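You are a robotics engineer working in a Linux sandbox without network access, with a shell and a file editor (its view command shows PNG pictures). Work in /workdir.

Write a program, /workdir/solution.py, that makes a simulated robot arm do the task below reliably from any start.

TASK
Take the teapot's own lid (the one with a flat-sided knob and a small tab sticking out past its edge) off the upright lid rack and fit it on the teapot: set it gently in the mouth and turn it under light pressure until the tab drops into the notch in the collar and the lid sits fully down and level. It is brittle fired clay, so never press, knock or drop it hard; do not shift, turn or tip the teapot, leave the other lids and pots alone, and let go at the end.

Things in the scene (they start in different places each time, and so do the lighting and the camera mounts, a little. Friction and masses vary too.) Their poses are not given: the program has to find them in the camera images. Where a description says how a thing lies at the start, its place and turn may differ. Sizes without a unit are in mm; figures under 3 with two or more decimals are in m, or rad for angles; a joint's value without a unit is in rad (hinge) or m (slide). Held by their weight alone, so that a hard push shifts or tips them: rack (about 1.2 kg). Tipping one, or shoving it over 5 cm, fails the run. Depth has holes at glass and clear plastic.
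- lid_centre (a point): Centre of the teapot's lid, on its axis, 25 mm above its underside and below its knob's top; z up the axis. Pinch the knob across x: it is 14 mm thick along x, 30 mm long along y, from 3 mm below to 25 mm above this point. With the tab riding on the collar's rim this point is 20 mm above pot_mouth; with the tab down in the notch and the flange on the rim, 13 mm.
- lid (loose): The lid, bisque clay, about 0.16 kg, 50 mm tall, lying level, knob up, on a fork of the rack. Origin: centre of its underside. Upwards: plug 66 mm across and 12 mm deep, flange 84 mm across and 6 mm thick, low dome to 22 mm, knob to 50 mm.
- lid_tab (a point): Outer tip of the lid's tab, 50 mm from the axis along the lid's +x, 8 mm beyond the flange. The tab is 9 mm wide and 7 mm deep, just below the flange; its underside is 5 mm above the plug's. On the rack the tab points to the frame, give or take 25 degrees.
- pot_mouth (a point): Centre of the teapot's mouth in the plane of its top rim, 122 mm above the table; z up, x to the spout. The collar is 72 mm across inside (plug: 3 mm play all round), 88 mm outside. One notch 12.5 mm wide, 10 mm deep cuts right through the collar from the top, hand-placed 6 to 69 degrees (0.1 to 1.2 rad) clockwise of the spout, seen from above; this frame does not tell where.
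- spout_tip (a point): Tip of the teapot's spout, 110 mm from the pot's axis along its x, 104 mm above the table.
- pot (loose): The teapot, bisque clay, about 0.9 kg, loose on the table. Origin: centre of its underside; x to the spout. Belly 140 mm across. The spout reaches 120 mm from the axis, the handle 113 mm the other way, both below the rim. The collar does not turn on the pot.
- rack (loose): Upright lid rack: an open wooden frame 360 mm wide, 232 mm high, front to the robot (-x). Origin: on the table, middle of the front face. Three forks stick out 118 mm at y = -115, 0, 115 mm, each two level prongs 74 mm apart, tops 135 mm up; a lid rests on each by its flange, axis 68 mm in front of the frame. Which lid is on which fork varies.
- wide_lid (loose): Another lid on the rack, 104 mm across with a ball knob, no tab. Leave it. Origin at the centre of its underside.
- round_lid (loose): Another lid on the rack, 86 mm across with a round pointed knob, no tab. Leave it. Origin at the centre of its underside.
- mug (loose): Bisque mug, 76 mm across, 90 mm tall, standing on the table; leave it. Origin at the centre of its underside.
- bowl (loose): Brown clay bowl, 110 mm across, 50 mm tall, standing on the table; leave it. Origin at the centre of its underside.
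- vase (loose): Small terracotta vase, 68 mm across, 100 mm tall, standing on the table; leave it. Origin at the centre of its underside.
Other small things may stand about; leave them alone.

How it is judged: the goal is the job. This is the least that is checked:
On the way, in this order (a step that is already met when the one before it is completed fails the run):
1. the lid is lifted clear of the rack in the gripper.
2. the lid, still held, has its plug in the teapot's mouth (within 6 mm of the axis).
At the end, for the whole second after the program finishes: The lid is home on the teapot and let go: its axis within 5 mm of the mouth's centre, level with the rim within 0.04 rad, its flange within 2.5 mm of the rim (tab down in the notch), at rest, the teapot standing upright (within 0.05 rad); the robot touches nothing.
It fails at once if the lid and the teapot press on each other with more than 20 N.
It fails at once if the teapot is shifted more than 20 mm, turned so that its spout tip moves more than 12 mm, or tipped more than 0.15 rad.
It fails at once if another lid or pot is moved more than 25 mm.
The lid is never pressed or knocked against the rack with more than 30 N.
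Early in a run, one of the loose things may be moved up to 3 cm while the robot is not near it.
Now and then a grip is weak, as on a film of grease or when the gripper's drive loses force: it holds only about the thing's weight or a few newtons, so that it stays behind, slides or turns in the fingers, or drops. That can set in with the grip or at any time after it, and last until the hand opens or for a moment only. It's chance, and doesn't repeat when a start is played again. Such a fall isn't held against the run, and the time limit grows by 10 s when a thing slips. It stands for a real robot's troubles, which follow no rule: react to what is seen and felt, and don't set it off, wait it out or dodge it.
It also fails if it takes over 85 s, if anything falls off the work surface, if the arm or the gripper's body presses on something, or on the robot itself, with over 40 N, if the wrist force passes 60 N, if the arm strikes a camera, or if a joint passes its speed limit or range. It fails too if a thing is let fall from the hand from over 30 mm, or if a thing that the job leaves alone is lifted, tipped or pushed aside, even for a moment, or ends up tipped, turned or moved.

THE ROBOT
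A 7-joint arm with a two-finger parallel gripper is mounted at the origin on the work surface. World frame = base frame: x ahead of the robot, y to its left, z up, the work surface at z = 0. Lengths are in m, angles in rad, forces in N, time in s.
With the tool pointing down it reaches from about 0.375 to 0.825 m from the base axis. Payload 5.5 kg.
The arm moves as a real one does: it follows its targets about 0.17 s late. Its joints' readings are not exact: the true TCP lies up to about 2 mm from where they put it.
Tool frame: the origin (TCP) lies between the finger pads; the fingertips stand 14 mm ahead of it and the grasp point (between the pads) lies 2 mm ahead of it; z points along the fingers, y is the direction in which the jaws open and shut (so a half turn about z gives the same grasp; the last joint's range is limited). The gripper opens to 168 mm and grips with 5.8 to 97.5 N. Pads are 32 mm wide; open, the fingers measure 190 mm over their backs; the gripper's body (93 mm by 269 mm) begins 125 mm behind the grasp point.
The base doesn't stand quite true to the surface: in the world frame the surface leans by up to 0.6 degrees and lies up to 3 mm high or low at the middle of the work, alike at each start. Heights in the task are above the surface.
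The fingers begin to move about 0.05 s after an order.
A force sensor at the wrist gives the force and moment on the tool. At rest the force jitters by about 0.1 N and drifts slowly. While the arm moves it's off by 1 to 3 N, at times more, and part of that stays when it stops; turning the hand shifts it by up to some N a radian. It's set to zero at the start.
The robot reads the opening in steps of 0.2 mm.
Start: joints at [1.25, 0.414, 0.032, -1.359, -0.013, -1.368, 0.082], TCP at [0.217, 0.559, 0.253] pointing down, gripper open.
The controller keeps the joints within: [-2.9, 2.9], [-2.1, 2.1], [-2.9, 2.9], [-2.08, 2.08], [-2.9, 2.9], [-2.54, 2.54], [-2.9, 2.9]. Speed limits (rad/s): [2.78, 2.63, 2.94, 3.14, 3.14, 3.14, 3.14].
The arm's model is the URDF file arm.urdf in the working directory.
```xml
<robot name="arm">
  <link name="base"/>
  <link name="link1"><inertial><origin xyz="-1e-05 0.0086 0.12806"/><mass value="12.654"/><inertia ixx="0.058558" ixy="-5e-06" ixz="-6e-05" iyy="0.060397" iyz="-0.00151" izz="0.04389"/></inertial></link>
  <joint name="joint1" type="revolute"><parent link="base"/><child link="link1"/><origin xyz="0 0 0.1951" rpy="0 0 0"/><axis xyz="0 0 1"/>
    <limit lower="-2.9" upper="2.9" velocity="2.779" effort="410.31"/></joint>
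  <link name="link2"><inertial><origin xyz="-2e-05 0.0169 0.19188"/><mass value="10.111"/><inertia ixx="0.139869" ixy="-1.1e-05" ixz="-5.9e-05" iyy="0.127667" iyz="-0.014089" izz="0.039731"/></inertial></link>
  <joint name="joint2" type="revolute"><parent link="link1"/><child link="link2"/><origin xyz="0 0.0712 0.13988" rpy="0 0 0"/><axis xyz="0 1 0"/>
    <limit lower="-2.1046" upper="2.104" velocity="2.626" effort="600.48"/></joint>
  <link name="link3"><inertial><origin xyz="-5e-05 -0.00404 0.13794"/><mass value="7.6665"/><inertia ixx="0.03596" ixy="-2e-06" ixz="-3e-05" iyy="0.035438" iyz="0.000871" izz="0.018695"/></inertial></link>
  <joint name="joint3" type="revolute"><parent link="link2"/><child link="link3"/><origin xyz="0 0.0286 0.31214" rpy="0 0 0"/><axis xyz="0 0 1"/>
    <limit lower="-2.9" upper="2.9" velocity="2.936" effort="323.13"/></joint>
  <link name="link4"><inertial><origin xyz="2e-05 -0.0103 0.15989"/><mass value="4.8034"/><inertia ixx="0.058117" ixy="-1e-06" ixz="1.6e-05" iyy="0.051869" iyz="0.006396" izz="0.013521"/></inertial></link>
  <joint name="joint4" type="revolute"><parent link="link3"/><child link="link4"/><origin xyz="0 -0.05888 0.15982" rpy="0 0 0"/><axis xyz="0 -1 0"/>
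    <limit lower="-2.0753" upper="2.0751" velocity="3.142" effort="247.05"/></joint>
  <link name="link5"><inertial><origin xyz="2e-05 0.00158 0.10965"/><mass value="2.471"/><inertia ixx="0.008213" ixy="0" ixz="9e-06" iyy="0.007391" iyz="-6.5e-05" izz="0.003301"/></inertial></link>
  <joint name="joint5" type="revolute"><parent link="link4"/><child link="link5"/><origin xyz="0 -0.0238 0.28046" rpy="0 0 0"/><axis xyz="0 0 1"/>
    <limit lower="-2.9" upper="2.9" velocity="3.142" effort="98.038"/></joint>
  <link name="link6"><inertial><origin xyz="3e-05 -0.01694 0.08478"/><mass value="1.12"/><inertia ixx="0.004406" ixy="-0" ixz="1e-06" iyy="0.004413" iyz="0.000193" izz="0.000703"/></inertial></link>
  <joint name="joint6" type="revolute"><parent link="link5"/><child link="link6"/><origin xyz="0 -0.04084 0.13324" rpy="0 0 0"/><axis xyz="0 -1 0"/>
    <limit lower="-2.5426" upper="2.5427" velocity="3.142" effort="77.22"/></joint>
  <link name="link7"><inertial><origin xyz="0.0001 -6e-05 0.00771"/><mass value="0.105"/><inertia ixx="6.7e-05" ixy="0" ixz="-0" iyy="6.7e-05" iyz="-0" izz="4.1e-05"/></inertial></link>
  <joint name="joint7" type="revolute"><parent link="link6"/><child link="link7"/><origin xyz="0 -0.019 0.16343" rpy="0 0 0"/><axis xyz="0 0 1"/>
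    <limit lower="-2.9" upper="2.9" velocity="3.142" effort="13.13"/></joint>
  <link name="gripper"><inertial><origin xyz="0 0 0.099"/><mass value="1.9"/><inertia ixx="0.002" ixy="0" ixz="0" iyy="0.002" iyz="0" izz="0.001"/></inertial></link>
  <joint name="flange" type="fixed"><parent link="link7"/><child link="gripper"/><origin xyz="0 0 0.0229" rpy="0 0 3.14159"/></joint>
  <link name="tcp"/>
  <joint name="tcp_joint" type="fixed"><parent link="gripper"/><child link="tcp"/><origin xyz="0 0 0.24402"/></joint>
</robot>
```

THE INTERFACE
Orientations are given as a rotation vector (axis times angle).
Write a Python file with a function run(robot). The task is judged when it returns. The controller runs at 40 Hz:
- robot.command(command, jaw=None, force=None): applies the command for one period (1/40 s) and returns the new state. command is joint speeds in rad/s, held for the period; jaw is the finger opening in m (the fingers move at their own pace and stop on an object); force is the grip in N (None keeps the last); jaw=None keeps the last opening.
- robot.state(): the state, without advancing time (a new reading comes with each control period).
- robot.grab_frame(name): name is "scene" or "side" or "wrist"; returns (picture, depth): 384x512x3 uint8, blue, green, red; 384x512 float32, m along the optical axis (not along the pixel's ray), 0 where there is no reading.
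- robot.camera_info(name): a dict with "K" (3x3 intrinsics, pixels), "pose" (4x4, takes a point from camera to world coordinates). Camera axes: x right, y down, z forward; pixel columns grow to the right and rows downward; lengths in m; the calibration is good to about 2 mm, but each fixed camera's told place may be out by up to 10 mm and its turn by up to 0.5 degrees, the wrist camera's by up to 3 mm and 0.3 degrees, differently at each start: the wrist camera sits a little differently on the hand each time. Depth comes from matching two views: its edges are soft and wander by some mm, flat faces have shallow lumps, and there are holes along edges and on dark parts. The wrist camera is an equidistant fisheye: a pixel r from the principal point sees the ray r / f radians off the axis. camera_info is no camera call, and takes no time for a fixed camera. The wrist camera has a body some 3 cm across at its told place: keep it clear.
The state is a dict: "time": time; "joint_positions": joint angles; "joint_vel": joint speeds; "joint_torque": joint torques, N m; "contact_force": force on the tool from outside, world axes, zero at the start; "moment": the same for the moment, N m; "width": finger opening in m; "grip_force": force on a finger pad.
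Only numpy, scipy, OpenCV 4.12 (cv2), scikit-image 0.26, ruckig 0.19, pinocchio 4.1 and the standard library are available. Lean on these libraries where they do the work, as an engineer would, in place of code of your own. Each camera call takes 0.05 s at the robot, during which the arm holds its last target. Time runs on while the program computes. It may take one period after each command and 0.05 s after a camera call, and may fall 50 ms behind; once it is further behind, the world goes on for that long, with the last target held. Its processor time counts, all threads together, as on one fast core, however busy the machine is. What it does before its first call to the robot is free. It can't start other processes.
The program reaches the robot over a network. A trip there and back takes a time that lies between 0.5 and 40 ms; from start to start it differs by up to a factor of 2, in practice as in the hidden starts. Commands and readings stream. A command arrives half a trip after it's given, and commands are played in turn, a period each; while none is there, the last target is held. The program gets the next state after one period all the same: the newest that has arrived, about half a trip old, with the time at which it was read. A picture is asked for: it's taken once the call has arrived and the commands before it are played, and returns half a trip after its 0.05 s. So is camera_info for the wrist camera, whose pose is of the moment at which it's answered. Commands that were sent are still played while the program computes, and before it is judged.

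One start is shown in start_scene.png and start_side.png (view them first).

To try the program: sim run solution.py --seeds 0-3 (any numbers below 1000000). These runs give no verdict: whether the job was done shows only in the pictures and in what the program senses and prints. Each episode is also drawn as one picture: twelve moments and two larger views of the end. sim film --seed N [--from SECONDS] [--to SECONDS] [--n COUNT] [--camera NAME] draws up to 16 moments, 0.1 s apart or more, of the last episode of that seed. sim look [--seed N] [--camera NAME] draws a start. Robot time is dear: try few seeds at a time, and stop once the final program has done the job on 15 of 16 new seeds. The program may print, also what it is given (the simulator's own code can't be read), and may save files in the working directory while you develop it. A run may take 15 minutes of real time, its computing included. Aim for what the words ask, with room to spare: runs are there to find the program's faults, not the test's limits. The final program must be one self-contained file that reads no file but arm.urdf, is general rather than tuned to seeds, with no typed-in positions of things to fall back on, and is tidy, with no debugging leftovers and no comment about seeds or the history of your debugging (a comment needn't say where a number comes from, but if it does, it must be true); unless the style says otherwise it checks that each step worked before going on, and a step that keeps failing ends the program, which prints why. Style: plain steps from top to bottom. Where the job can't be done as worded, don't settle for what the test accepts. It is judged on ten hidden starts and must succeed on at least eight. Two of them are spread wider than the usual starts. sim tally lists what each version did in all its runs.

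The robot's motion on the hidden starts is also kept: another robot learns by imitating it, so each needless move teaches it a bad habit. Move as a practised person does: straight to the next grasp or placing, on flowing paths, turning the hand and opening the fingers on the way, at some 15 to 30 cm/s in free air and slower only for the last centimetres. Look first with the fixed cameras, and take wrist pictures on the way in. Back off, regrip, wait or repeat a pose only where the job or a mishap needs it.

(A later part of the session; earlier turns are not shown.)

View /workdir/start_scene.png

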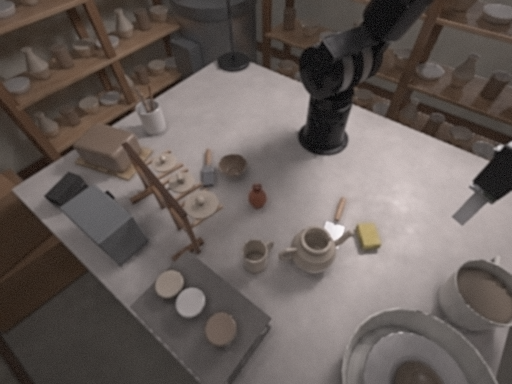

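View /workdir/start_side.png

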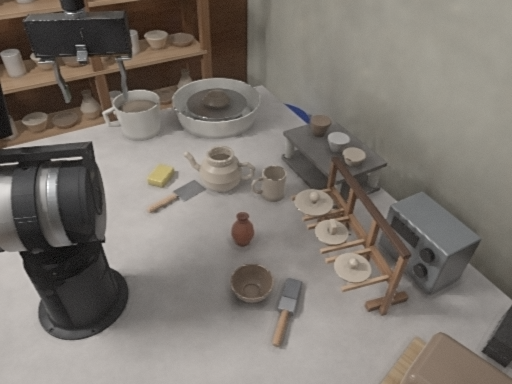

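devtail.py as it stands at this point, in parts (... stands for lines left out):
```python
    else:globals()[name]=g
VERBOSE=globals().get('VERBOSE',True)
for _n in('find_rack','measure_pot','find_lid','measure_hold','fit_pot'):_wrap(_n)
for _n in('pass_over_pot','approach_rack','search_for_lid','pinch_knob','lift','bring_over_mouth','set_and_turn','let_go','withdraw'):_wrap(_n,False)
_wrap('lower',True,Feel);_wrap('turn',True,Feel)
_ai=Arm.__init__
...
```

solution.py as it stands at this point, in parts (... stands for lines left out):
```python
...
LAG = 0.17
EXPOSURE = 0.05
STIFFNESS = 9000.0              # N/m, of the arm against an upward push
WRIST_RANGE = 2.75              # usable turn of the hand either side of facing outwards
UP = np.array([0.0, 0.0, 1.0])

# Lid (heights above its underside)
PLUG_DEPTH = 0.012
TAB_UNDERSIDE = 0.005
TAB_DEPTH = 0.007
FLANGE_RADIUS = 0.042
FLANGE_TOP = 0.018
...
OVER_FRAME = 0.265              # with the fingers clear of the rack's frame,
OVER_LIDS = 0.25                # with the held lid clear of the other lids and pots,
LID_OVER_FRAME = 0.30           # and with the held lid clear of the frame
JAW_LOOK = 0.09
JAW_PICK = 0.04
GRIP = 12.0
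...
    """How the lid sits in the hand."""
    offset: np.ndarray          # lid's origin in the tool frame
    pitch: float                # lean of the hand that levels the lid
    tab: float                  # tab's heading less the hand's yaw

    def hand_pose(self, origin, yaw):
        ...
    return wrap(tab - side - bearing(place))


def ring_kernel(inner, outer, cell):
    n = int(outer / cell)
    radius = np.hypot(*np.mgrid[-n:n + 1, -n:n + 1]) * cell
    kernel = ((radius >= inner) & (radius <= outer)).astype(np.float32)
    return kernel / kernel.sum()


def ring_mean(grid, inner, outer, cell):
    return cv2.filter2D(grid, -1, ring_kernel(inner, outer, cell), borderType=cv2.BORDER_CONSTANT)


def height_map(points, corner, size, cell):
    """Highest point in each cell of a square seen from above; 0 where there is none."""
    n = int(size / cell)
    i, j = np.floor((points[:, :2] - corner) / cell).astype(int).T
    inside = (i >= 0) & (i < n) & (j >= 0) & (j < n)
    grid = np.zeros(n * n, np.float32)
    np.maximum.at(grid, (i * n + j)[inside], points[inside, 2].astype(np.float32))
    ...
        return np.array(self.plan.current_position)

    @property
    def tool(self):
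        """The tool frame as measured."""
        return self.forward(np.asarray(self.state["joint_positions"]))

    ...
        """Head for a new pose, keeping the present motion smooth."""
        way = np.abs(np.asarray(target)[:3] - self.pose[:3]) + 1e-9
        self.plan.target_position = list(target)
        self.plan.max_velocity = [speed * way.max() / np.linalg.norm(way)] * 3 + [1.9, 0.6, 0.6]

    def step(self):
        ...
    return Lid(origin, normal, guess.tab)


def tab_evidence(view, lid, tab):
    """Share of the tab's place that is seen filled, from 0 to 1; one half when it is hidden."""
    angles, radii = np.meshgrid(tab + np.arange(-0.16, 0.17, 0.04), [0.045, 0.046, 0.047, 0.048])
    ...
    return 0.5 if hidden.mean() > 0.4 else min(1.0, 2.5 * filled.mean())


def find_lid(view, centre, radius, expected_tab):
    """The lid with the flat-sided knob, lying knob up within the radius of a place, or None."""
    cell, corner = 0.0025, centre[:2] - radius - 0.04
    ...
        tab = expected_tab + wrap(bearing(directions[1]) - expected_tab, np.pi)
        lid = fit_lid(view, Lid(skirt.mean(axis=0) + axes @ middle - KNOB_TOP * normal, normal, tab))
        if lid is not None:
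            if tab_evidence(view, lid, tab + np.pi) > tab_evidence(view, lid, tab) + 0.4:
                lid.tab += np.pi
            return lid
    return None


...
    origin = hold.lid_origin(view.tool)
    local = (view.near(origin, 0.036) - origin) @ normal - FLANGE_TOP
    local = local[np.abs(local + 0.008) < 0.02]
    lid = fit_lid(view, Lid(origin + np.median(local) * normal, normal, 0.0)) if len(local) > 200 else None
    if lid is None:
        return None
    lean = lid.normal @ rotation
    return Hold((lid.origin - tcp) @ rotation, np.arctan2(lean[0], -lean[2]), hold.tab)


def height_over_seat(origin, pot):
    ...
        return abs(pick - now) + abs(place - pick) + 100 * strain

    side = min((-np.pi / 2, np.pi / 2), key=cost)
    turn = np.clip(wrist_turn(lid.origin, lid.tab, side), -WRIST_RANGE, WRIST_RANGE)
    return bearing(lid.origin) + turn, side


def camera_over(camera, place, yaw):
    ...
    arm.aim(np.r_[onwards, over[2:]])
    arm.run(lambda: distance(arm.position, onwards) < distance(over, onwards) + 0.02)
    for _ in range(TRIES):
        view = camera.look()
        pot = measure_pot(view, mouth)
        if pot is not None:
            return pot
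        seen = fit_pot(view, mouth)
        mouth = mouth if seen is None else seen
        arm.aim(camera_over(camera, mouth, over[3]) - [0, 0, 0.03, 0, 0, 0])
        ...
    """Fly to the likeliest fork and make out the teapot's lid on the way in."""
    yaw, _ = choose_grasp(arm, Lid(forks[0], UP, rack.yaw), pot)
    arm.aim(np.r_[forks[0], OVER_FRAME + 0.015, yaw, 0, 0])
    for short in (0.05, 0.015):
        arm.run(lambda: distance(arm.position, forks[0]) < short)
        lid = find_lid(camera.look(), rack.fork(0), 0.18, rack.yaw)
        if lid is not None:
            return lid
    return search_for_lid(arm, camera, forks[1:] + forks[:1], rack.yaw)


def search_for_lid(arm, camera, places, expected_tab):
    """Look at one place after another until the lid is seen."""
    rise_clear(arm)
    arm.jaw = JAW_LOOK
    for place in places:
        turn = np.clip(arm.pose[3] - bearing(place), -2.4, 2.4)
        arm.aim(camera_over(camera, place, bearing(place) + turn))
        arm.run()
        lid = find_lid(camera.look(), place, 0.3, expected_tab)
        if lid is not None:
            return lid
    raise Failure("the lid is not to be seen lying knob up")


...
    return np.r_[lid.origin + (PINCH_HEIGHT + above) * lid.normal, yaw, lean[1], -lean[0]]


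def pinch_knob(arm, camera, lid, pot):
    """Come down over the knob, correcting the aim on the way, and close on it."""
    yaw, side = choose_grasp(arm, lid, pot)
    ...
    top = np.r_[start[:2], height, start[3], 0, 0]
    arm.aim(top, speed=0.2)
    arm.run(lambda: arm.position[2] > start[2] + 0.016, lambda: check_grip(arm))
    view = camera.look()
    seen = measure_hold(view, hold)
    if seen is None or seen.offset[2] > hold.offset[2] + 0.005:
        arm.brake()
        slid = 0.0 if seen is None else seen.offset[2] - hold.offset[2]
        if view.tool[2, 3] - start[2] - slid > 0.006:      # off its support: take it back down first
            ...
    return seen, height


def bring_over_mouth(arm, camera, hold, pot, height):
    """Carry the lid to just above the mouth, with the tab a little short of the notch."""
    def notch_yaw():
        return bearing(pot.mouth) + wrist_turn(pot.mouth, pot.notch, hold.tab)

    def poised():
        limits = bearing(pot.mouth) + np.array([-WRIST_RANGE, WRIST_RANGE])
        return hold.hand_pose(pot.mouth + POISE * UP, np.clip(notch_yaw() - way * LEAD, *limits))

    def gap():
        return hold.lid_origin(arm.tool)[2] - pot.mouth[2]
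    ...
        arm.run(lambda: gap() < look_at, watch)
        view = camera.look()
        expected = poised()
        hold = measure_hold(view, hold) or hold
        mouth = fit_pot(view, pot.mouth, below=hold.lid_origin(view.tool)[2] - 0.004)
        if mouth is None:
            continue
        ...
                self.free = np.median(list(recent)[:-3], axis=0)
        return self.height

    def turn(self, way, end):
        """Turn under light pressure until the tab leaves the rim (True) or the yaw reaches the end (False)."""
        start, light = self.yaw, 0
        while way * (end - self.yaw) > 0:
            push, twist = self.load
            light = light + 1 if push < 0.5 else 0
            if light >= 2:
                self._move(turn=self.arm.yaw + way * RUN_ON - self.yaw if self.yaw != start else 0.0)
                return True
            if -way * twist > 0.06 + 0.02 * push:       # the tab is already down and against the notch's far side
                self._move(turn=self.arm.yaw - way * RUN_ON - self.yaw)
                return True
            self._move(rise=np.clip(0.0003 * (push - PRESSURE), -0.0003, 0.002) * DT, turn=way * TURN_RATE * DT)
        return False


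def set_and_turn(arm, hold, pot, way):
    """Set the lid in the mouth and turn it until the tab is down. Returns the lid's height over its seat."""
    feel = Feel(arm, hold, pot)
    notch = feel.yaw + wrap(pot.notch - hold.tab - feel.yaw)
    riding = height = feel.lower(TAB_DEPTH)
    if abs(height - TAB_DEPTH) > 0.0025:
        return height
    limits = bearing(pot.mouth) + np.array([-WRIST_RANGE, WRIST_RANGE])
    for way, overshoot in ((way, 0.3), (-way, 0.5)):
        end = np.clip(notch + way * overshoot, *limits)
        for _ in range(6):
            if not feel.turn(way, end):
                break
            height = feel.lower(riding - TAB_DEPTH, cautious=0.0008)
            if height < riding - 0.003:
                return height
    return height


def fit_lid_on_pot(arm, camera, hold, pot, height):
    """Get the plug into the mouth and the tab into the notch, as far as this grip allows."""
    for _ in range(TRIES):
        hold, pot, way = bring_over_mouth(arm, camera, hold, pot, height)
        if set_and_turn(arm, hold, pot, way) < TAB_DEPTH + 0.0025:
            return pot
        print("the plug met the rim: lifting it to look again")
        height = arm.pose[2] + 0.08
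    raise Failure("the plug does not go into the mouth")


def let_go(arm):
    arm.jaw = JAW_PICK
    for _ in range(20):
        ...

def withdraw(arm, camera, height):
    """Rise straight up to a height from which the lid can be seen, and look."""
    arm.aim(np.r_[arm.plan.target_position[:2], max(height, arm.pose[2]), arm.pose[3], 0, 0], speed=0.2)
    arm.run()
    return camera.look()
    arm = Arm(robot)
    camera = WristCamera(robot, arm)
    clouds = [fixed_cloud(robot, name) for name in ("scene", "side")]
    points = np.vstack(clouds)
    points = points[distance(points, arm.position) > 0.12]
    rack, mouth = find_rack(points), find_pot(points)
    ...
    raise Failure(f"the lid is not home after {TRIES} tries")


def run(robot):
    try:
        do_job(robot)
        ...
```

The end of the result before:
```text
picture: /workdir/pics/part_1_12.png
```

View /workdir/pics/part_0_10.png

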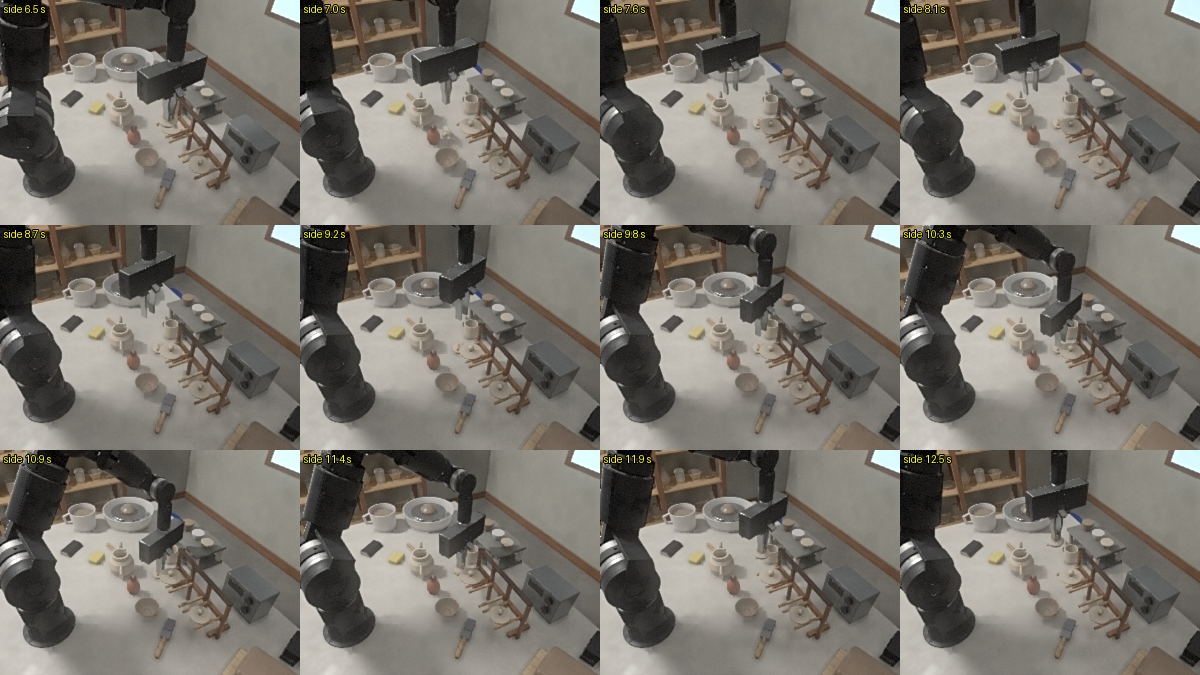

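View /workdir/pics/part_1_12.png

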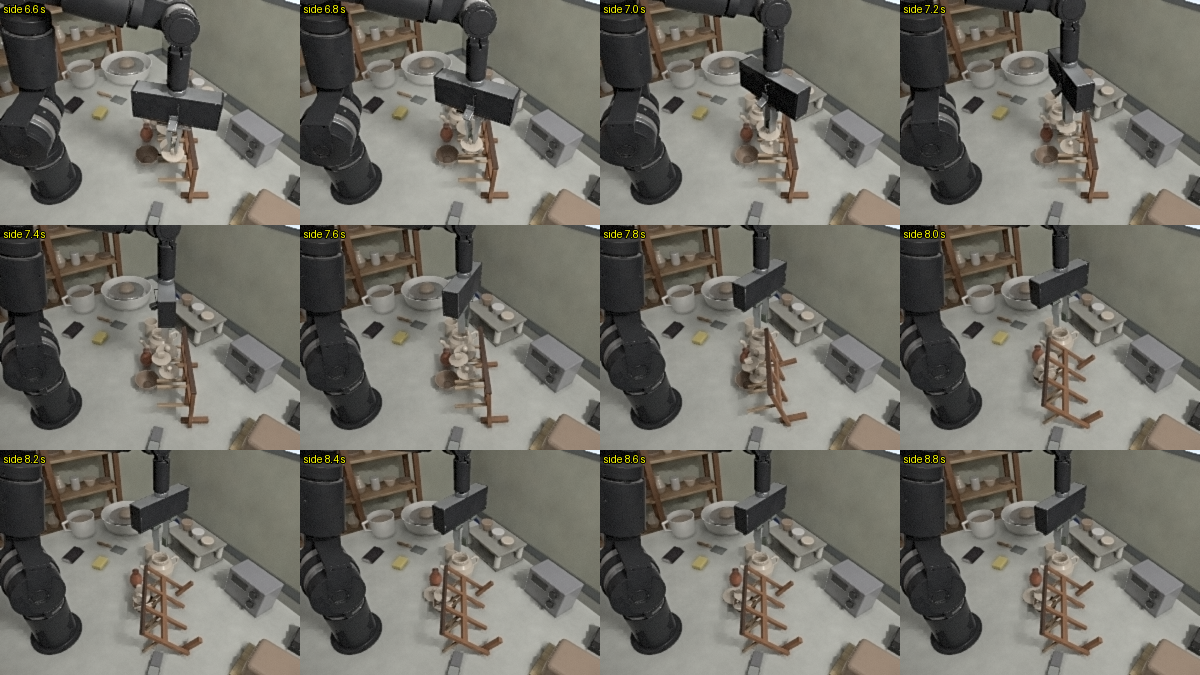

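```bash
cd /workdir; cat > off.py <<'E'
import pickle,glob,time,types
from solution import *
np.set_printoptions(precision=4,suppress=True,linewidth=200,legacy='1.25')
def load(fn):
    D=pickle.load(open(fn,'rb'));F=D['fixed']
    class R:
        def grab_frame(s,n):return F[n]
        def camera_info(s,n):return F[n+'_info']
        def state(s):return dict(joint_positions=np.array([1.2495,0.41456,0.03216,-1.35975,-0.01312,-1.3684,0.0815]))
    r=R();cam=WristCamera(r,Arm(r));return D,r,cam
E
cat > t13.py <<'E'
from off import *
ims=[]
for fn in sorted(glob.glob('data/r_*')):
    D,r,cam=load(fn);out=[]
    at=[t[1] for t in D['ticks'] if t[2]=='lift'][0]
    for t,ph,rgb,d,T in D['views']:
        v=View(cam,d,T)
        if ph in('lift',):
            h=measure_hold(v,Hold(np.array([0,0,0.041]),0,0));l=Lid(h.lid_origin(T),UP,0);y=bearing(T[:2,0]);out.append([round(tab_evidence(v,l,y+s),2) for s in(-np.pi/2,np.pi/2)])
        if ph in('pass_over_rack','approach_rack'):
            l=find_lid(v,at[:3],0.1,0);o=(np.r_[at[:2],0.15]-T[:3,3])@T[:3,:3];out.append((l is not None,o.round(3)))
            if l is None and np.hypot(*o[:2])<0.13:ims.append(rgb[100:,130:390])
    print(fn,out)
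cv2.imwrite('data/a.png',cv2.resize(np.hstack(ims),None,fx=2,fy=2))
E
python3 t13.py
```

View /workdir/data/a.png

```text
data/r_1432.pkl [(True, array([0.173, 0.057, 0.151])), [0.0, 1.0]]
data/r_2174.pkl [(False, array([-0.281,  0.046,  0.151])), (False, array([-0.178,  0.005,  0.15 ])), (True, array([-0.063,  0.004,  0.151])), [1.0, 0.0]]
data/r_3140.pkl [(True, array([-0.046,  0.001,  0.137])), [0.62, 0.0]]
data/r_393.pkl [(False, array([-0.161,  0.064,  0.151])), (True, array([-0.059,  0.002,  0.152])), [1.0, 0.0], [1.0, 0.0]]
data/r_5150.pkl [(True, array([-0.017,  0.048,  0.139])), [0.83, 0.0], [0.0, 1.0]]
data/r_5334.pkl [(False, array([-0.157,  0.04 ,  0.151])), (True, array([-0.072, -0.002,  0.149])), [0.9, 0.0]]
data/r_5702.pkl [(True, array([0.131, 0.261, 0.151])), [0.0, 0.69]]
data/r_6116.pkl [(False, array([-0.039,  0.059,  0.153])), (True, array([0.045, 0.003, 0.15 ])), [0.56, 0.0]]
data/r_6145.pkl [(True, array([-0.039,  0.03 ,  0.137])), [0.69, 0.0], [0.0, 0.9]]
data/r_638.pkl [(True, array([0.015, 0.069, 0.151])), [0.0, 1.0]]
data/r_7551.pkl [(False, array([-0.111,  0.107,  0.15 ])), (True, array([-0.058,  0.012,  0.151])), [0.97, 0.0]]
data/r_7750.pkl [(True, array([-0.028,  0.038,  0.14 ])), [1.0, 0.0], [1.0, 0.0]]
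```

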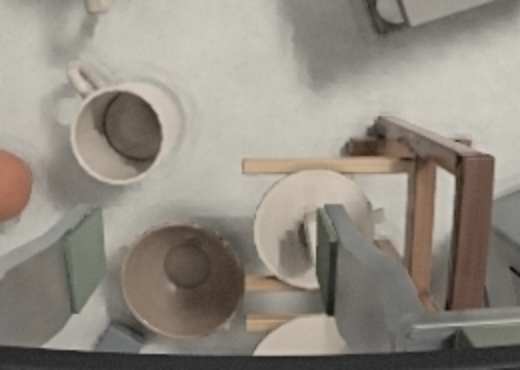

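```bash
cd /workdir; python3 - <<'E'
s=open('solution.py').read()
def rep(a,b):
    global s
    assert s.count(a)==1,a
    s=s.replace(a,b)
def between(a,b,new):
    global s
    i=s.index(a);j=s.index(b,i);s=s[:i]+new+s[j:]
rep("JAW_LOOK = 0.09","JAW_LOOK = 0.13")
rep("for short in (0.05, 0.015):","for short in (0.065, 0.02):")
rep("[1.9, 0.6, 0.6]","[1.8, 0.6, 0.6]")
rep("WRIST_RANGE = 2.75 ","BODY = (0.047, 0.135, 0.123)    # the gripper body's half sizes, and how far behind the TCP it begins\nWRIST_RANGE = 2.75 ")
rep('''    @property
    def tool(self):''','''    @property
    def target(self):
        return np.array(self.plan.target_position)

    @property
    def tool(self):''')
rep("""    return search_for_lid(arm, camera, forks[1:] + forks[:1], rack.yaw)""","""    return search_for_lid(arm, camera, forks[1:] + forks[:1], rack.yaw)[1]""")
rep('''until the lid is seen."""''','''until the lid is seen. Returns the view and the lid."""''')
rep("""        lid = find_lid(camera.look(), place, 0.3, expected_tab)
        if lid is not None:
            return lid
""","""        view = camera.look()
        lid = find_lid(view, place, 0.3, expected_tab)
        if lid is not None:
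            return view, lid
""")
rep("""            if tab_evidence(view, lid, tab + np.pi) > tab_evidence(view, lid, tab) + 0.4:
                lid.tab += np.pi
            return lid
""","""            return replace(lid, tab=tab + np.pi) if tab_is_opposite(view, lid) else lid
""")
between("def tab_evidence","def find_lid",'''def tab_is_opposite(view, lid):
    """Whether the tab is clearly on the other side of the knob from where it is taken to be."""
    def evidence(tab):
        angles, radii = np.meshgrid(tab + np.arange(-0.16, 0.17, 0.04), [0.045, 0.046, 0.047, 0.048])
        local = np.dstack([heading(angles) * radii[..., None], np.full(angles.shape, PLUG_DEPTH)])
        seen, hidden = view.towards(lid.origin + local @ axes_about(lid.normal).T)
        filled = np.abs((seen - lid.origin) @ lid.normal - PLUG_DEPTH) < 0.005
        return 0.3 if hidden.mean() > 0.4 else min(1.0, 2.5 * filled.mean())

    return evidence(lid.tab + np.pi) > evidence(lid.tab) + 0.35


''')
rep("""    lid = fit_lid(view, Lid(origin + np.median(local) * normal, normal, 0.0)) if len(local) > 200 else None
    if lid is None:
        return None
    lean = lid.normal @ rotation
    return Hold((lid.origin - tcp) @ rotation, np.arctan2(lean[0], -lean[2]), hold.tab)
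""","""    if len(local) < 200:
        return None
    lid = fit_lid(view, Lid(origin + np.median(local) * normal, normal, bearing(rotation[:2, 0]) + hold.tab))
    if lid is None:
        return None
    lean = lid.normal @ rotation
    tab = -hold.tab if tab_is_opposite(view, lid) else hold.tab
    return Hold((lid.origin - tcp) @ rotation, np.arctan2(lean[0], -lean[2]), tab)
""")
rep("    tab: float                  # tab's heading less the hand's yaw","    tab: float                  # tab's heading less the hand's yaw: a quarter turn either way")
between("def pinch_knob","def bring_over_mouth",'''def room_to_pinch(clutter, lid, yaw):
    """The least extra turn of the hand that keeps it clear of other things at a lid that has fallen."""
    above = clutter[clutter[:, 2] > lid.origin[2] + KNOB_TOP + 0.025]
    if np.sum(distance(above, lid.origin) < FLANGE_RADIUS - 0.005) < 25:
        for turn in (0.0, 0.25, -0.25):
            pose = pinch_pose(lid, yaw + turn)
            x, y, z = ((above - pose[:3]) @ hand_rotation(*pose[3:])).T
            if np.sum((np.abs(x) < BODY[0] + 0.005) & (np.abs(y) < BODY[1] + 0.005) & (z < -BODY[2])) < 15:
                return turn
    raise Failure("the lid lies where the hand has no room to take it")


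def pinch_knob(arm, camera, lid, pot, clutter):
    """Come down over the knob, correcting the aim on the way, and close on it. Returns the hold."""
    yaw, side = choose_grasp(arm, lid, pot)
    askew = room_to_pinch(clutter, lid, yaw) if lid.origin[2] < 0.09 else 0.0
    arm.jaw = JAW_PICK
    if distance(arm.pose, lid.origin) > 0.03 or abs(arm.pose[3] - yaw) > 0.4:
        rise_clear(arm)
        above = pinch_pose(lid, yaw + askew, 0.06)
        above[2] = max(above[2], OVER_FRAME - 0.01)
        arm.go(above, blend=0.025)
    arm.aim(pinch_pose(lid, yaw + askew), speed=0.17)
    arm.run(lambda: arm.position[2] < lid.origin[2] + PINCH_HEIGHT + 0.07)
    lid = find_lid(camera.look(), lid.origin, 0.05, lid.tab) or lid
    yaw += wrap(lid.tab - side - yaw, np.pi) + askew
    target = pinch_pose(lid, np.clip(yaw, *yaw_limits(lid.origin)))
    free = arm.force

    def guard():
        if np.linalg.norm(arm.force - free) > 7.0:
            arm.follow(np.r_[arm.position + 0.002 * UP, arm.pose[3:]])
            raise Mishap("the fingers met something on the way to the knob")

    arm.aim(target, speed=0.12)
    if not arm.run(lambda: np.linalg.norm(arm.position - target[:3]) < 0.0035, guard):
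        raise Failure("the lid is out of reach")
    arm.jaw = 0.0
    arm.aim(target + [0, 0, 0.0012, 0, 0, 0])       # stop sinking before the pads bite: the rack tips easily
    widths = deque(maxlen=4)
    for _ in range(40):
        arm.step()
        widths.append(arm.state["width"])
        if widths[0] < JAW_PICK - 0.01 and np.ptp(widths) < 0.0003:
            break
    if not 0.011 < widths[-1] < 0.019:
        raise Mishap("the fingers did not close on the knob's flats")
    return Hold(np.array([0, 0, PINCH_HEIGHT]), 0.0, np.sign(wrap(lid.tab - yaw)) * np.pi / 2)


def check_grip(arm):
    if arm.state["width"] < 0.009:
        arm.brake()
        raise Mishap("the lid slipped out of the fingers")


def carrying_height(rack, start, end):
    """Above the rack's frame only if the way passes close to it."""
    clearance = rack.clearance(start, end)
    fork = min((rack.fork(k) for k in (-1, 0, 1)), key=lambda fork: distance(start, fork))
    if distance(start, fork) < 0.05:        # the lid shows where the rack stands now, unless it was itself moved
        clearance = min(clearance + 0.008, Rack(rack.centre + start[:2] - fork, rack.yaw).clearance(start, end))
    return OVER_LIDS if clearance > 0.06 else LID_OVER_FRAME


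def lift(arm, camera, hold, height):
    """Raise the lid to carrying height; put it back if it does not come along with the hand."""
    def watch():
        check_grip(arm)

    def slide(view):
        seen = measure_hold(view, hold)
        return seen, 0.0 if seen is None else seen.offset[2] - hold.offset[2]

    start = arm.pose
    top = np.r_[start[:2], height, start[3], 0, 0]
    arm.aim(top, speed=0.2)
    arm.run(lambda: arm.position[2] > start[2] + 0.016, watch)
    view = camera.look()
    seen, slid = slide(view)
    if seen is not None and slid < 0.006:
        arm.go(top, blend=0.04, speed=0.25, watch=watch)
        return seen
    arm.brake()
    if view.tool[2, 3] - start[2] - slid > 0.006:       # it is off its support: take it back down first
        arm.run(watch=watch)
        slid = max(slid, slide(camera.look())[1])
        free = arm.force[2]
        arm.aim(start + [0, 0, slid + 0.004, 0, 0, 0], speed=0.08)
        arm.run(lambda: arm.force[2] > free + 3.0, watch)
        arm.brake()
    raise Mishap("the lid slid in the fingers as it was lifted")


''')
rep("def ring_kernel(inner, outer, cell):\n","def yaw_limits(place):\n    return bearing(place) - WRIST_RANGE, bearing(place) + WRIST_RANGE\n\n\ndef ring_kernel(inner, outer, cell):\n")
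between("def ring_kernel","def height_map",'''def ring_mean(grid, inner, outer, cell):
    """Mean over a ring about each cell."""
    n = int(outer / cell)
    radius = np.hypot(*np.mgrid[-n:n + 1, -n:n + 1]) * cell
    ring = ((radius >= inner) & (radius <= outer)).astype(np.float32)
    return cv2.filter2D(grid, -1, ring / ring.sum(), borderType=cv2.BORDER_CONSTANT)


''')
rep("""    turn = np.clip(wrist_turn(lid.origin, lid.tab, side), -WRIST_RANGE, WRIST_RANGE)
    return bearing(lid.origin) + turn, side
""","""    return np.clip(bearing(lid.origin) + wrist_turn(lid.origin, lid.tab, side), *yaw_limits(lid.origin)), side
""")
rep("""        turn = np.clip(arm.pose[3] - bearing(place), -2.4, 2.4)
""","""        turn = np.clip(arm.pose[3] - bearing(place), -2.4, 2.4)
""")
rep("""        limits = bearing(pot.mouth) + np.array([-WRIST_RANGE, WRIST_RANGE])
        return hold.hand_pose(pot.mouth + POISE * UP, np.clip(notch_yaw() - way * LEAD, *limits))
""","""        return hold.hand_pose(pot.mouth + POISE * UP, np.clip(notch_yaw() - way * LEAD, *yaw_limits(pot.mouth)))
""")
rep("""    def notch_yaw():
        return bearing(pot.mouth) + wrist_turn(pot.mouth, pot.notch, hold.tab)
""","""    planned = bearing(pot.mouth) + wrist_turn(pot.mouth, pot.notch, hold.tab)

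    def notch_yaw():
        return planned + wrap(pot.notch - hold.tab - planned)
""")
rep("""        hold = measure_hold(view, hold) or hold
""","""        hold = replace(measure_hold(view, hold) or hold, tab=hold.tab)
""")
rep('''the tab a little short of the notch."""
''','''the tab a little short of the notch.

    Returns the hold and the teapot as last seen, and the way to turn (+1 or -1)."""
''')
between("    def turn(self","def let_go",'''    def turn(self, way, end):
        """Turn under light pressure. Returns why it stopped: "unloaded", "blocked" or "end"."""
        start, light = self.yaw, 0
        while way * (end - self.yaw) > 0:
            push, twist = self.load
            light = light + 1 if push < 0.5 else 0
            if light >= 2:                              # the tab has left the rim
                self._move(turn=self.arm.yaw + way * RUN_ON - self.yaw if self.yaw != start else 0.0)
                return "unloaded"
            if -way * twist > 0.06 + 0.02 * push:       # the tab fell in unfelt and meets the notch's far side
                self._move(turn=self.arm.yaw - way * RUN_ON / 2 - self.yaw)
                return "blocked"
            self._move(rise=np.clip(0.0003 * (push - PRESSURE), -0.0003, 0.002) * DT, turn=way * TURN_RATE * DT)
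        return "end"


def turn_into_notch(feel, way):
    """With the tab riding on the rim, turn until it is down: past the notch's place if need be, then back."""
    riding = feel.height
    notch = feel.yaw + wrap(feel.pot.notch - feel.hold.tab - feel.yaw)
    for way, beyond in ((way, 0.3), (-way, 0.5)):
        end = np.clip(notch + way * beyond, *yaw_limits(feel.pot.mouth))
        for _ in range(6):
            stop = feel.turn(way, end)
            if stop == "end":
                break
            if stop == "blocked" or feel.lower(riding - TAB_DEPTH, cautious=0.0008) < riding - 0.003:
                return
    raise Mishap("the tab did not drop into the notch")


def set_in_mouth(arm, camera, hold, pot, height):
    """Bring the lid over the teapot and lower its plug into the mouth. Returns the feel and the way to turn."""
    for _ in range(TRIES):
        hold, pot, way = bring_over_mouth(arm, camera, hold, pot, height)
        feel = Feel(arm, hold, pot)
        if feel.lower(TAB_DEPTH) < TAB_DEPTH + 0.0025:
            return feel, way
        print("the lid touched too early: lifting it to look again")
        height = arm.pose[2] + 0.015
        arm.aim(np.r_[arm.pose[:2], height, arm.pose[3:]], speed=0.1)
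        arm.run(watch=lambda: check_grip(arm))
    raise Failure("the plug does not go into the mouth")


''')
rep("np.r_[arm.plan.target_position[:2], max(height, arm.pose[2]), arm.pose[3], 0, 0]","np.r_[arm.target[:2], max(height, arm.target[2]), arm.target[3], 0, 0]")
between("    points = np.vstack(clouds)","def run(robot)",'''    clutter = np.vstack(clouds)
    clutter = clutter[distance(clutter, arm.position) > 0.12]
    rack, mouth = find_rack(clutter), find_pot(clutter)
    forks = rank_forks(clouds, rack)

    pot = pass_over_pot(arm, camera, mouth, forks[0])
    lid = approach_rack(arm, camera, rack, forks, pot)
    for _ in range(TRIES):
        hold = None
        try:
            hold = pinch_knob(arm, camera, lid, pot, clutter)
            height = carrying_height(rack, arm.pose, pot.mouth)
            hold = lift(arm, camera, hold, height)
            feel, way = set_in_mouth(arm, camera, hold, pot, height)
            pot = feel.pot
            if feel.height > TAB_DEPTH - 0.0025:
                turn_into_notch(feel, way)
        except Mishap as mishap:
            print(mishap)
        let_go(arm)

        # See where the lid has ended up; unless it is home, the next try starts from there.
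        here = arm.position
        tab = lid.tab if hold is None else arm.yaw + hold.tab
        view = withdraw(arm, camera, max(lid.origin[2], pot.mouth[2] - PLUG_DEPTH) + PINCH_HEIGHT + 0.08)
        found = find_lid(view, here, 0.15, tab)
        if found is None:
            view, found = search_for_lid(arm, camera, [here, lid.origin, pot.mouth], tab)
        lid = found
        if is_home(view, lid, pot):
            return
        print("the lid is not home")
    raise Failure(f"the lid is still not home after {TRIES} tries")


''')
rep("TAB_UNDERSIDE = 0.005\n","")
open('solution.py','w').write(s)
E
sed -i "s/'set_and_turn'/'turn_into_notch'/" devtail.py
cat > f2.py <<'E'
# injected faults, chosen by a counter of where the scene camera stands
_mp=measure_pot
def measure_pot(v,g):
    p=_mp(v,g)
    if MODE=='shift':
        a=np.random.uniform(0,7);p.mouth[:2]+=0.03*heading(a);d=np.random.choice([-.25,.25]);p.axis+=d;p.notch+=d;print('shift',a,d)
    if MODE=='notch':
        d=np.random.choice([-.3,.3]);p.notch+=d;print('notch err',d)
    return p
def _fault(st,jaw,force):
    if MODE=='loose' and _G.get('ph')=='turn_into_notch' and _G.setdefault('n0',_G['t_turn_into_notch'])==_G['t_turn_into_notch'] and st['time']>_G['n0']+0.2:return 0.0146,force
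    if MODE=='droppot' and _G.get('ph')=='bring_over_mouth':
        a=_G['arm']
        if 'f0' not in _G and a.position[2]<0.21 and a.plan.current_velocity[2]<0:_G['f0']=st['time']
        if 'f0' in _G and st['time']<_G['f0']+0.1:return 0.022,force
    return jaw,force
E
s=14; for m in shift notch loose droppot; do (cat solution.py; echo "MODE='$m'"; cat f2.py devtail.py) > dev_$m.py; echo "=== $m"; sim run dev_$m.py --seeds $s-$((s+1)) | grep -v "find_rack\|printed\|drawn"; s=$((s+2)); done
```

```text
=== shift
seed 14: ran (17.44 s, 0.14 s of it while the program computed)
  peaks (forces smoothed over 0.04 s; joint_speed as a share of its limit): {'wrist_N': 10.09, 'joint_speed': 0.47}
      2.63 fit_pot [0.602  0.1462 0.1255]
    shift 0.6205061119802158 0.25
      2.63 measure_pot Pot(mouth=array([0.6264, 0.1636, 0.1255]), axis=2.6860283169559107, notch=2.053063513409457)
      4.34 find_lid Lid(origin=array([ 0.5122, -0.2844,  0.1279]), normal=array([-0.0024,  0.0052,  1.    ]), tab=0.33944098329668604)
      5.10 find_lid Lid(origin=array([ 0.5116, -0.2855,  0.1279]), normal=array([-0.0034, -0.0023,  1.    ]), tab=0.32378532897006007)
      6.44 measure_hold Hold(offset=array([0.0003, 0.0014, 0.0427]), pitch=-0.0034017694705092446, tab=1.5707963267948966)
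      9.35 measure_hold Hold(offset=array([-0.0002,  0.0014,  0.0428]), pitch=-0.005648359082730743, tab=1.5707963267948966)
      9.35 fit_pot [0.6022 0.1478 0.1249]
      9.78 measure_hold Hold(offset=array([0.    , 0.0014, 0.0427]), pitch=-0.0013507831891822974, tab=1.5707963267948966)
      9.78 fit_pot [0.6017 0.1474 0.1254]
      11.98 lower 0.006925380135025902
      13.46 turn unloaded
      14.66 lower -3.145015030139864e-06
      16.05 find_lid Lid(origin=array([0.6024, 0.148 , 0.114 ]), normal=array([ 0.0083, -0.0054,  1.    ]), tab=1.8755399780139281)
      16.05 fit_pot [0.6009 0.1474 0.1256]
    the lid is 0.5 mm above its seat, 1.7 mm off centre, tilted 0.010 rad
    done: the lid is home
    data/r_1158.pkl [('pass_over_pot', 0.17), ('approach_rack', 2.63), ('pinch_knob', 4.34), ('lift', 5.9), ('bring_over_mouth', 6.64), ('turn_into_notch', 11.98), ('let_go', 14.66), ('withdraw', 14.83)]
seed 15: ran (16.65 s, 0.25 s of it while the program computed)
  peaks (forces smoothed over 0.04 s; joint_speed as a share of its limit): {'wrist_N': 4.55, 'joint_speed': 0.45}
      2.27 fit_pot [0.5478 0.2904 0.1247]
    shift 3.0985088241323098 0.25
      2.27 measure_pot Pot(mouth=array([0.5178, 0.2917, 0.1247]), axis=1.3042682045269138, notch=3.7892193853445573)
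      4.18 find_lid Lid(origin=array([ 0.5416, -0.3416,  0.1279]), normal=array([0.0103, 0.0077, 0.9999]), tab=-0.125884273156063)
      4.88 find_lid Lid(origin=array([ 0.5421, -0.3404,  0.1267]), normal=array([0.0053, 0.0058, 1.    ]), tab=-0.19625601954289018)
      6.26 measure_hold Hold(offset=array([ 0.0012, -0.0017,  0.0409]), pitch=0.013184701675199643, tab=-1.5707963267948966)
      9.27 measure_hold Hold(offset=array([ 0.0007, -0.0016,  0.0409]), pitch=0.009893314495853959, tab=-1.5707963267948966)
      9.27 fit_pot [0.552  0.2915 0.1248]
      9.70 measure_hold Hold(offset=array([ 0.001 , -0.0017,  0.0409]), pitch=0.011498811000165907, tab=-1.5707963267948966)
      9.70 fit_pot [0.5525 0.2913 0.1253]
      11.78 lower 0.007385477091405163
      12.70 turn unloaded
      13.90 lower 0.0007426754573905264
      15.29 find_lid Lid(origin=array([0.553 , 0.2915, 0.1137]), normal=array([ 0.0037, -0.0135,  0.9999]), tab=-2.734876793046366)
      15.29 fit_pot [0.5525 0.2916 0.125 ]
    the lid is 0.5 mm above its seat, 0.5 mm off centre, tilted 0.014 rad
    done: the lid is home
    data/r_912.pkl [('pass_over_pot', 0.31), ('approach_rack', 2.27), ('pinch_knob', 4.18), ('lift', 5.72), ('bring_over_mouth', 6.26), ('turn_into_notch', 11.78), ('let_go', 13.9), ('withdraw', 14.07)]
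2 run
=== notch
seed 16: ran (18.51 s, 0.05 s of it while the program computed)
  peaks (forces smoothed over 0.04 s; joint_speed as a share of its limit): {'wrist_N': 7.63, 'joint_speed': 0.45}
      2.33 fit_pot [0.539  0.218  0.1243]
    notch err -0.3
      2.33 measure_pot Pot(mouth=array([0.539 , 0.218 , 0.1243]), axis=0.09123413364284863, notch=2.100238577173549)
      4.14 find_lid Lid(origin=array([ 0.4735, -0.2561,  0.1265]), normal=array([0.001 , 0.0014, 1.    ]), tab=0.23795066826379685)
      4.92 find_lid Lid(origin=array([ 0.4741, -0.2565,  0.1268]), normal=array([ 0.0009, -0.0055,  1.    ]), tab=0.21429881044716392)
      6.27 measure_hold Hold(offset=array([-0.0004,  0.0003,  0.0422]), pitch=0.003256467792727359, tab=1.5707963267948966)
      9.26 measure_hold Hold(offset=array([0.0001, 0.0002, 0.0422]), pitch=0.0059216097444867, tab=1.5707963267948966)
      9.26 fit_pot [0.5377 0.2187 0.1229]
      9.68 measure_hold Hold(offset=array([-0.0006,  0.0003,  0.0422]), pitch=0.0032505774562519595, tab=1.5707963267948966)
      9.68 fit_pot [0.5375 0.2185 0.1241]
      11.28 lower 0.007857549473497302
      13.05 turn unloaded
      13.75 lower 0.007726809434449214
      14.65 turn unloaded
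      15.82 lower 0.0009147606281506432
      17.21 find_lid Lid(origin=array([0.5386, 0.2199, 0.1127]), normal=array([0.0068, 0.0074, 0.9999]), tab=2.412127602485951)
      17.21 fit_pot [0.5379 0.2185 0.1242]
    the lid is 0.6 mm above its seat, 1.5 mm off centre, tilted 0.010 rad
    done: the lid is home
    data/r_9463.pkl [('pass_over_pot', 0.17), ('approach_rack', 2.33), ('pinch_knob', 4.14), ('lift', 5.72), ('bring_over_mouth', 6.47), ('turn_into_notch', 11.28), ('let_go', 15.82), ('withdraw', 16.0)]
seed 17: ran (38.45 s, 0.24 s of it while the program computed)
  peaks (forces smoothed over 0.04 s; joint_speed as a share of its limit): {'wrist_N': 8.1, 'joint_speed': 0.69}
      2.52 fit_pot [0.4033 0.1352 0.1259]
    notch err -0.3
      2.52 measure_pot Pot(mouth=array([0.4033, 0.1352, 0.1259]), axis=2.1179512832569123, notch=4.314059690841112)
      3.29 find_lid Lid(origin=array([ 0.5477, -0.0594,  0.1277]), normal=array([0.0015, 0.0038, 1.    ]), tab=0.08397695426787655)
      3.98 find_lid Lid(origin=array([ 0.5475, -0.0598,  0.1276]), normal=array([-0.0006,  0.0013,  1.    ]), tab=0.07545998909471452)
      5.28 measure_hold Hold(offset=array([0.0016, 0.001 , 0.0424]), pitch=0.003277562760095392, tab=-1.5707963267948966)
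      7.13 measure_hold Hold(offset=array([0.0007, 0.001 , 0.0423]), pitch=0.0014924395950178721, tab=-1.5707963267948966)
      7.13 fit_pot [0.4031 0.1318 0.1251]
      7.53 measure_hold Hold(offset=array([0.0016, 0.001 , 0.0423]), pitch=0.005260225375865534, tab=-1.5707963267948966)
      7.53 fit_pot [0.4035 0.1312 0.1261]
      9.46 lower 0.00711974438743905
      10.83 turn unloaded
      11.23 lower 0.007053997695440795
      11.96 turn unloaded
      12.46 lower 0.007082731614256765
      13.16 turn end
      13.21 turn unloaded
      13.83 lower 0.00698843654541248
      14.66 turn unloaded
      15.36 lower 0.006824666020091866
      16.58 turn unloaded
      17.36 lower 0.00659934098671304
      18.26 turn unloaded
      18.98 lower 0.006630822137954517
      20.13 turn end
    the tab did not drop into the notch
      21.44 find_lid Lid(origin=array([0.4038, 0.1294, 0.1182]), normal=array([-0.0083,  0.0886,  0.996 ]), tab=-1.5097743534087336)
      21.49 fit_pot [0.404  0.1324 0.1259]
    the lid is 4.2 mm above its seat, 3.1 mm off centre, tilted 0.089 rad
    the lid is not home
      22.02 find_lid Lid(origin=array([0.4035, 0.1295, 0.1182]), normal=array([-0.0016,  0.0911,  0.9958]), tab=-1.5017605400418756)
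      23.38 measure_hold Hold(offset=array([-0.0002,  0.0009,  0.0423]), pitch=-0.00674518819380533, tab=-1.5707963267948966)
      23.48 measure_hold Hold(offset=array([-0.0005,  0.0011,  0.0423]), pitch=-0.009842363878930293, tab=-1.5707963267948966)
      23.48 fit_pot [0.4029 0.1312 0.1262]
      24.57 measure_hold Hold(offset=array([-0.0002,  0.0009,  0.0423]), pitch=-0.005132907421691089, tab=-1.5707963267948966)
      24.57 fit_pot [0.4029 0.1305 0.1262]
      26.65 lower 0.007031303647049528
      28.60 turn unloaded
      29.18 lower 0.0069087038637336146
      30.10 turn end
      30.82 turn unloaded
      31.60 lower 0.00691562909261631
      32.67 turn unloaded
      33.45 lower 0.0063622004675483596
      34.60 turn unloaded
      35.77 lower 0.0003643868891555213
      37.08 find_lid Lid(origin=array([0.4031, 0.1307, 0.1143]), normal=array([ 0.0072, -0.0026,  1.    ]), tab=-1.660652503041177)
      37.08 fit_pot [0.4027 0.1308 0.1262]
    the lid is 0.2 mm above its seat, 0.4 mm off centre, tilted 0.008 rad
    done: the lid is home
    data/r_4539.pkl [('pass_over_pot', 0.23), ('approach_rack', 2.52), ('pinch_knob', 3.29), ('lift', 4.78), ('bring_over_mouth', 5.28), ('turn_into_notch', 9.46), ('let_go', 20.13), ('withdraw', 20.28), ('pinch_knob', 21.49), ('lift', 22.87), ('bring_over_mouth', 23.4), ('turn_into_notch', 26.65), ('let_go', 35.77), ('withdraw', 35.92)]
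2 run
=== loose
seed 18: ran (21.07 s, 0.1 s of it while the program computed)
  peaks (forces smoothed over 0.04 s; joint_speed as a share of its limit): {'wrist_N': 7.12, 'joint_speed': 0.65}
      2.32 fit_pot [0.4613 0.1751 0.1269]
      2.32 measure_pot Pot(mouth=array([0.4613, 0.1751, 0.1269]), axis=1.2884079118182952, notch=3.9321829446541248)
      2.89 find_lid Lid(origin=array([0.5322, 0.002 , 0.1285]), normal=array([0.0017, 0.0123, 0.9999]), tab=0.11000732472504415)
      3.58 find_lid Lid(origin=array([0.5331, 0.0011, 0.127 ]), normal=array([ 0.0069, -0.002 ,  1.    ]), tab=0.038407984748712654)
      4.90 measure_hold Hold(offset=array([0.0008, 0.0014, 0.0412]), pitch=0.0030374381095138485, tab=-1.5707963267948966)
      6.86 measure_hold Hold(offset=array([0.0007, 0.0015, 0.0412]), pitch=0.004441184200558079, tab=-1.5707963267948966)
      6.86 fit_pot [0.4594 0.1758 0.126 ]
      7.26 measure_hold Hold(offset=array([0.0006, 0.0019, 0.0412]), pitch=0.0013889305010622748, tab=-1.5707963267948966)
      7.26 fit_pot [0.4597 0.1745 0.126 ]
      9.08 lower 0.007810855978852574
      9.83 turn unloaded
      9.96 lower 0.007678949854823244
      12.08 turn end
      15.41 turn unloaded
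      18.33 lower -0.004009404548353843
      19.72 find_lid Lid(origin=array([0.4603, 0.1751, 0.1153]), normal=array([ 0.0097, -0.0121,  0.9999]), tab=-2.075870193469772)
      19.77 fit_pot [0.4617 0.1744 0.1266]
    the lid is 1.0 mm above its seat, 1.5 mm off centre, tilted 0.016 rad
    done: the lid is home
    data/r_1962.pkl [('pass_over_pot', 0.16), ('approach_rack', 2.32), ('pinch_knob', 2.89), ('lift', 4.4), ('bring_over_mouth', 4.9), ('turn_into_notch', 9.08), ('let_go', 18.33), ('withdraw', 18.48)]
seed 19: ran (19.36 s, 0.15 s of it while the program computed)
  peaks (forces smoothed over 0.04 s; joint_speed as a share of its limit): {'wrist_N': 4.37, 'joint_speed': 0.25}
      1.95 fit_pot [0.4179 0.2904 0.1236]
      1.95 measure_pot Pot(mouth=array([0.4179, 0.2904, 0.1236]), axis=0.7584496982717766, notch=-0.3631924439096471)
      3.95 find_lid Lid(origin=array([ 0.5283, -0.3434,  0.126 ]), normal=array([0.0035, 0.0062, 1.    ]), tab=-0.3431056156213399)
      4.63 find_lid Lid(origin=array([ 0.5289, -0.345 ,  0.1248]), normal=array([-0.0003, -0.0007,  1.    ]), tab=-0.3661810313213212)
      5.98 measure_hold Hold(offset=array([ 0.001 , -0.0005,  0.041 ]), pitch=0.0023776820658287638, tab=-1.5707963267948966)
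      9.01 measure_hold Hold(offset=array([ 0.0007, -0.0006,  0.0409]), pitch=0.006872201806066536, tab=-1.5707963267948966)
      9.01 fit_pot [0.4179 0.2904 0.1235]
      9.44 measure_hold Hold(offset=array([ 0.001 , -0.0006,  0.0409]), pitch=0.006752990666183207, tab=-1.5707963267948966)
      9.44 fit_pot [0.4181 0.2899 0.1234]
      11.39 lower 0.00733147378905151
      11.92 turn unloaded
      12.37 lower 0.006799087619332969
      13.17 turn unloaded
      13.24 lower 0.006468250146603585
      13.37 turn unloaded
      13.79 lower 0.006655438185357479
      14.17 turn unloaded
      14.64 lower 0.006349318152561442
      15.19 turn unloaded
      15.84 lower 0.005944264906481797
      16.02 turn end
      16.67 turn blocked
      17.99 find_lid Lid(origin=array([0.4181, 0.291 , 0.1118]), normal=array([0.0074, 0.0022, 1.    ]), tab=-0.15641676693011086)
      17.99 fit_pot [0.418  0.2929 0.1233]
    the lid is 0.5 mm above its seat, 1.9 mm off centre, tilted 0.008 rad
    done: the lid is home
    data/r_3983.pkl [('pass_over_pot', 0.19), ('approach_rack', 1.95), ('pinch_knob', 3.95), ('lift', 5.48), ('bring_over_mouth', 5.98), ('turn_into_notch', 11.39), ('let_go', 16.67), ('withdraw', 16.82)]
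2 run
=== droppot
seed 20: stopped at 8.92 s: the force at the wrist passed 60 N (8.92 s, 0.22 s of it while the program computed)
  peaks (forces smoothed over 0.04 s; joint_speed as a share of its limit): {'wrist_N': 63.55, 'joint_speed': 0.51}
      2.31 fit_pot [0.4496 0.2392 0.1238]
      2.31 measure_pot Pot(mouth=array([0.4496, 0.2392, 0.1238]), axis=2.5854714317905843, notch=2.0514105684544335)
      4.06 find_lid Lid(origin=array([ 0.4886, -0.0997,  0.1257]), normal=array([-0.0019, -0.0061,  1.    ]), tab=0.04488140018131004)
      5.14 find_lid Lid(origin=array([ 0.4886, -0.0989,  0.1248]), normal=array([-0.0056,  0.0003,  1.    ]), tab=0.0040667938650778)
      6.49 measure_hold Hold(offset=array([0.0019, 0.0008, 0.0406]), pitch=0.009679891612894358, tab=1.5707963267948966)
      8.47 measure_hold Hold(offset=array([0.0016, 0.0005, 0.0407]), pitch=0.005064107472561635, tab=1.5707963267948966)
      8.47 fit_pot [0.4486 0.2384 0.1235]
    the lid slipped out of the fingers
    data/r_7712.pkl [('pass_over_pot', 0.33), ('approach_rack', 2.31), ('pinch_knob', 4.06), ('lift', 5.99), ('bring_over_mouth', 6.49), ('let_go', 8.8)]
seed 21: stopped at 8.77 s: the force at the wrist passed 60 N (8.77 s, 0.13 s of it while the program computed)
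  peaks (forces smoothed over 0.04 s; joint_speed as a share of its limit): {'wrist_N': 62.66, 'joint_speed': 0.48}
      2.21 fit_pot [0.5019 0.2659 0.1233]
      2.21 measure_pot Pot(mouth=array([0.5019, 0.2659, 0.1233]), axis=1.5643289152006852, notch=3.621092107929491)
      3.70 find_lid Lid(origin=array([ 0.5266, -0.2371,  0.1257]), normal=array([-0.0033,  0.0081,  1.    ]), tab=-0.5459700780569636)
      4.38 find_lid Lid(origin=array([ 0.5268, -0.2358,  0.1257]), normal=array([-0.0026,  0.0021,  1.    ]), tab=-0.6012214273768173)
      5.77 measure_hold Hold(offset=array([0.0004, 0.0014, 0.042 ]), pitch=0.008263720059751347, tab=-1.5707963267948966)
      8.33 measure_hold Hold(offset=array([0.0003, 0.0015, 0.042 ]), pitch=0.004506891551447369, tab=-1.5707963267948966)
      8.33 fit_pot [0.4993 0.2618 0.1218]
    the lid slipped out of the fingers
    data/r_4555.pkl [('pass_over_pot', 0.25), ('approach_rack', 2.21), ('pinch_knob', 3.7), ('lift', 5.23), ('bring_over_mouth', 5.77), ('let_go', 8.68)]
2 run
```

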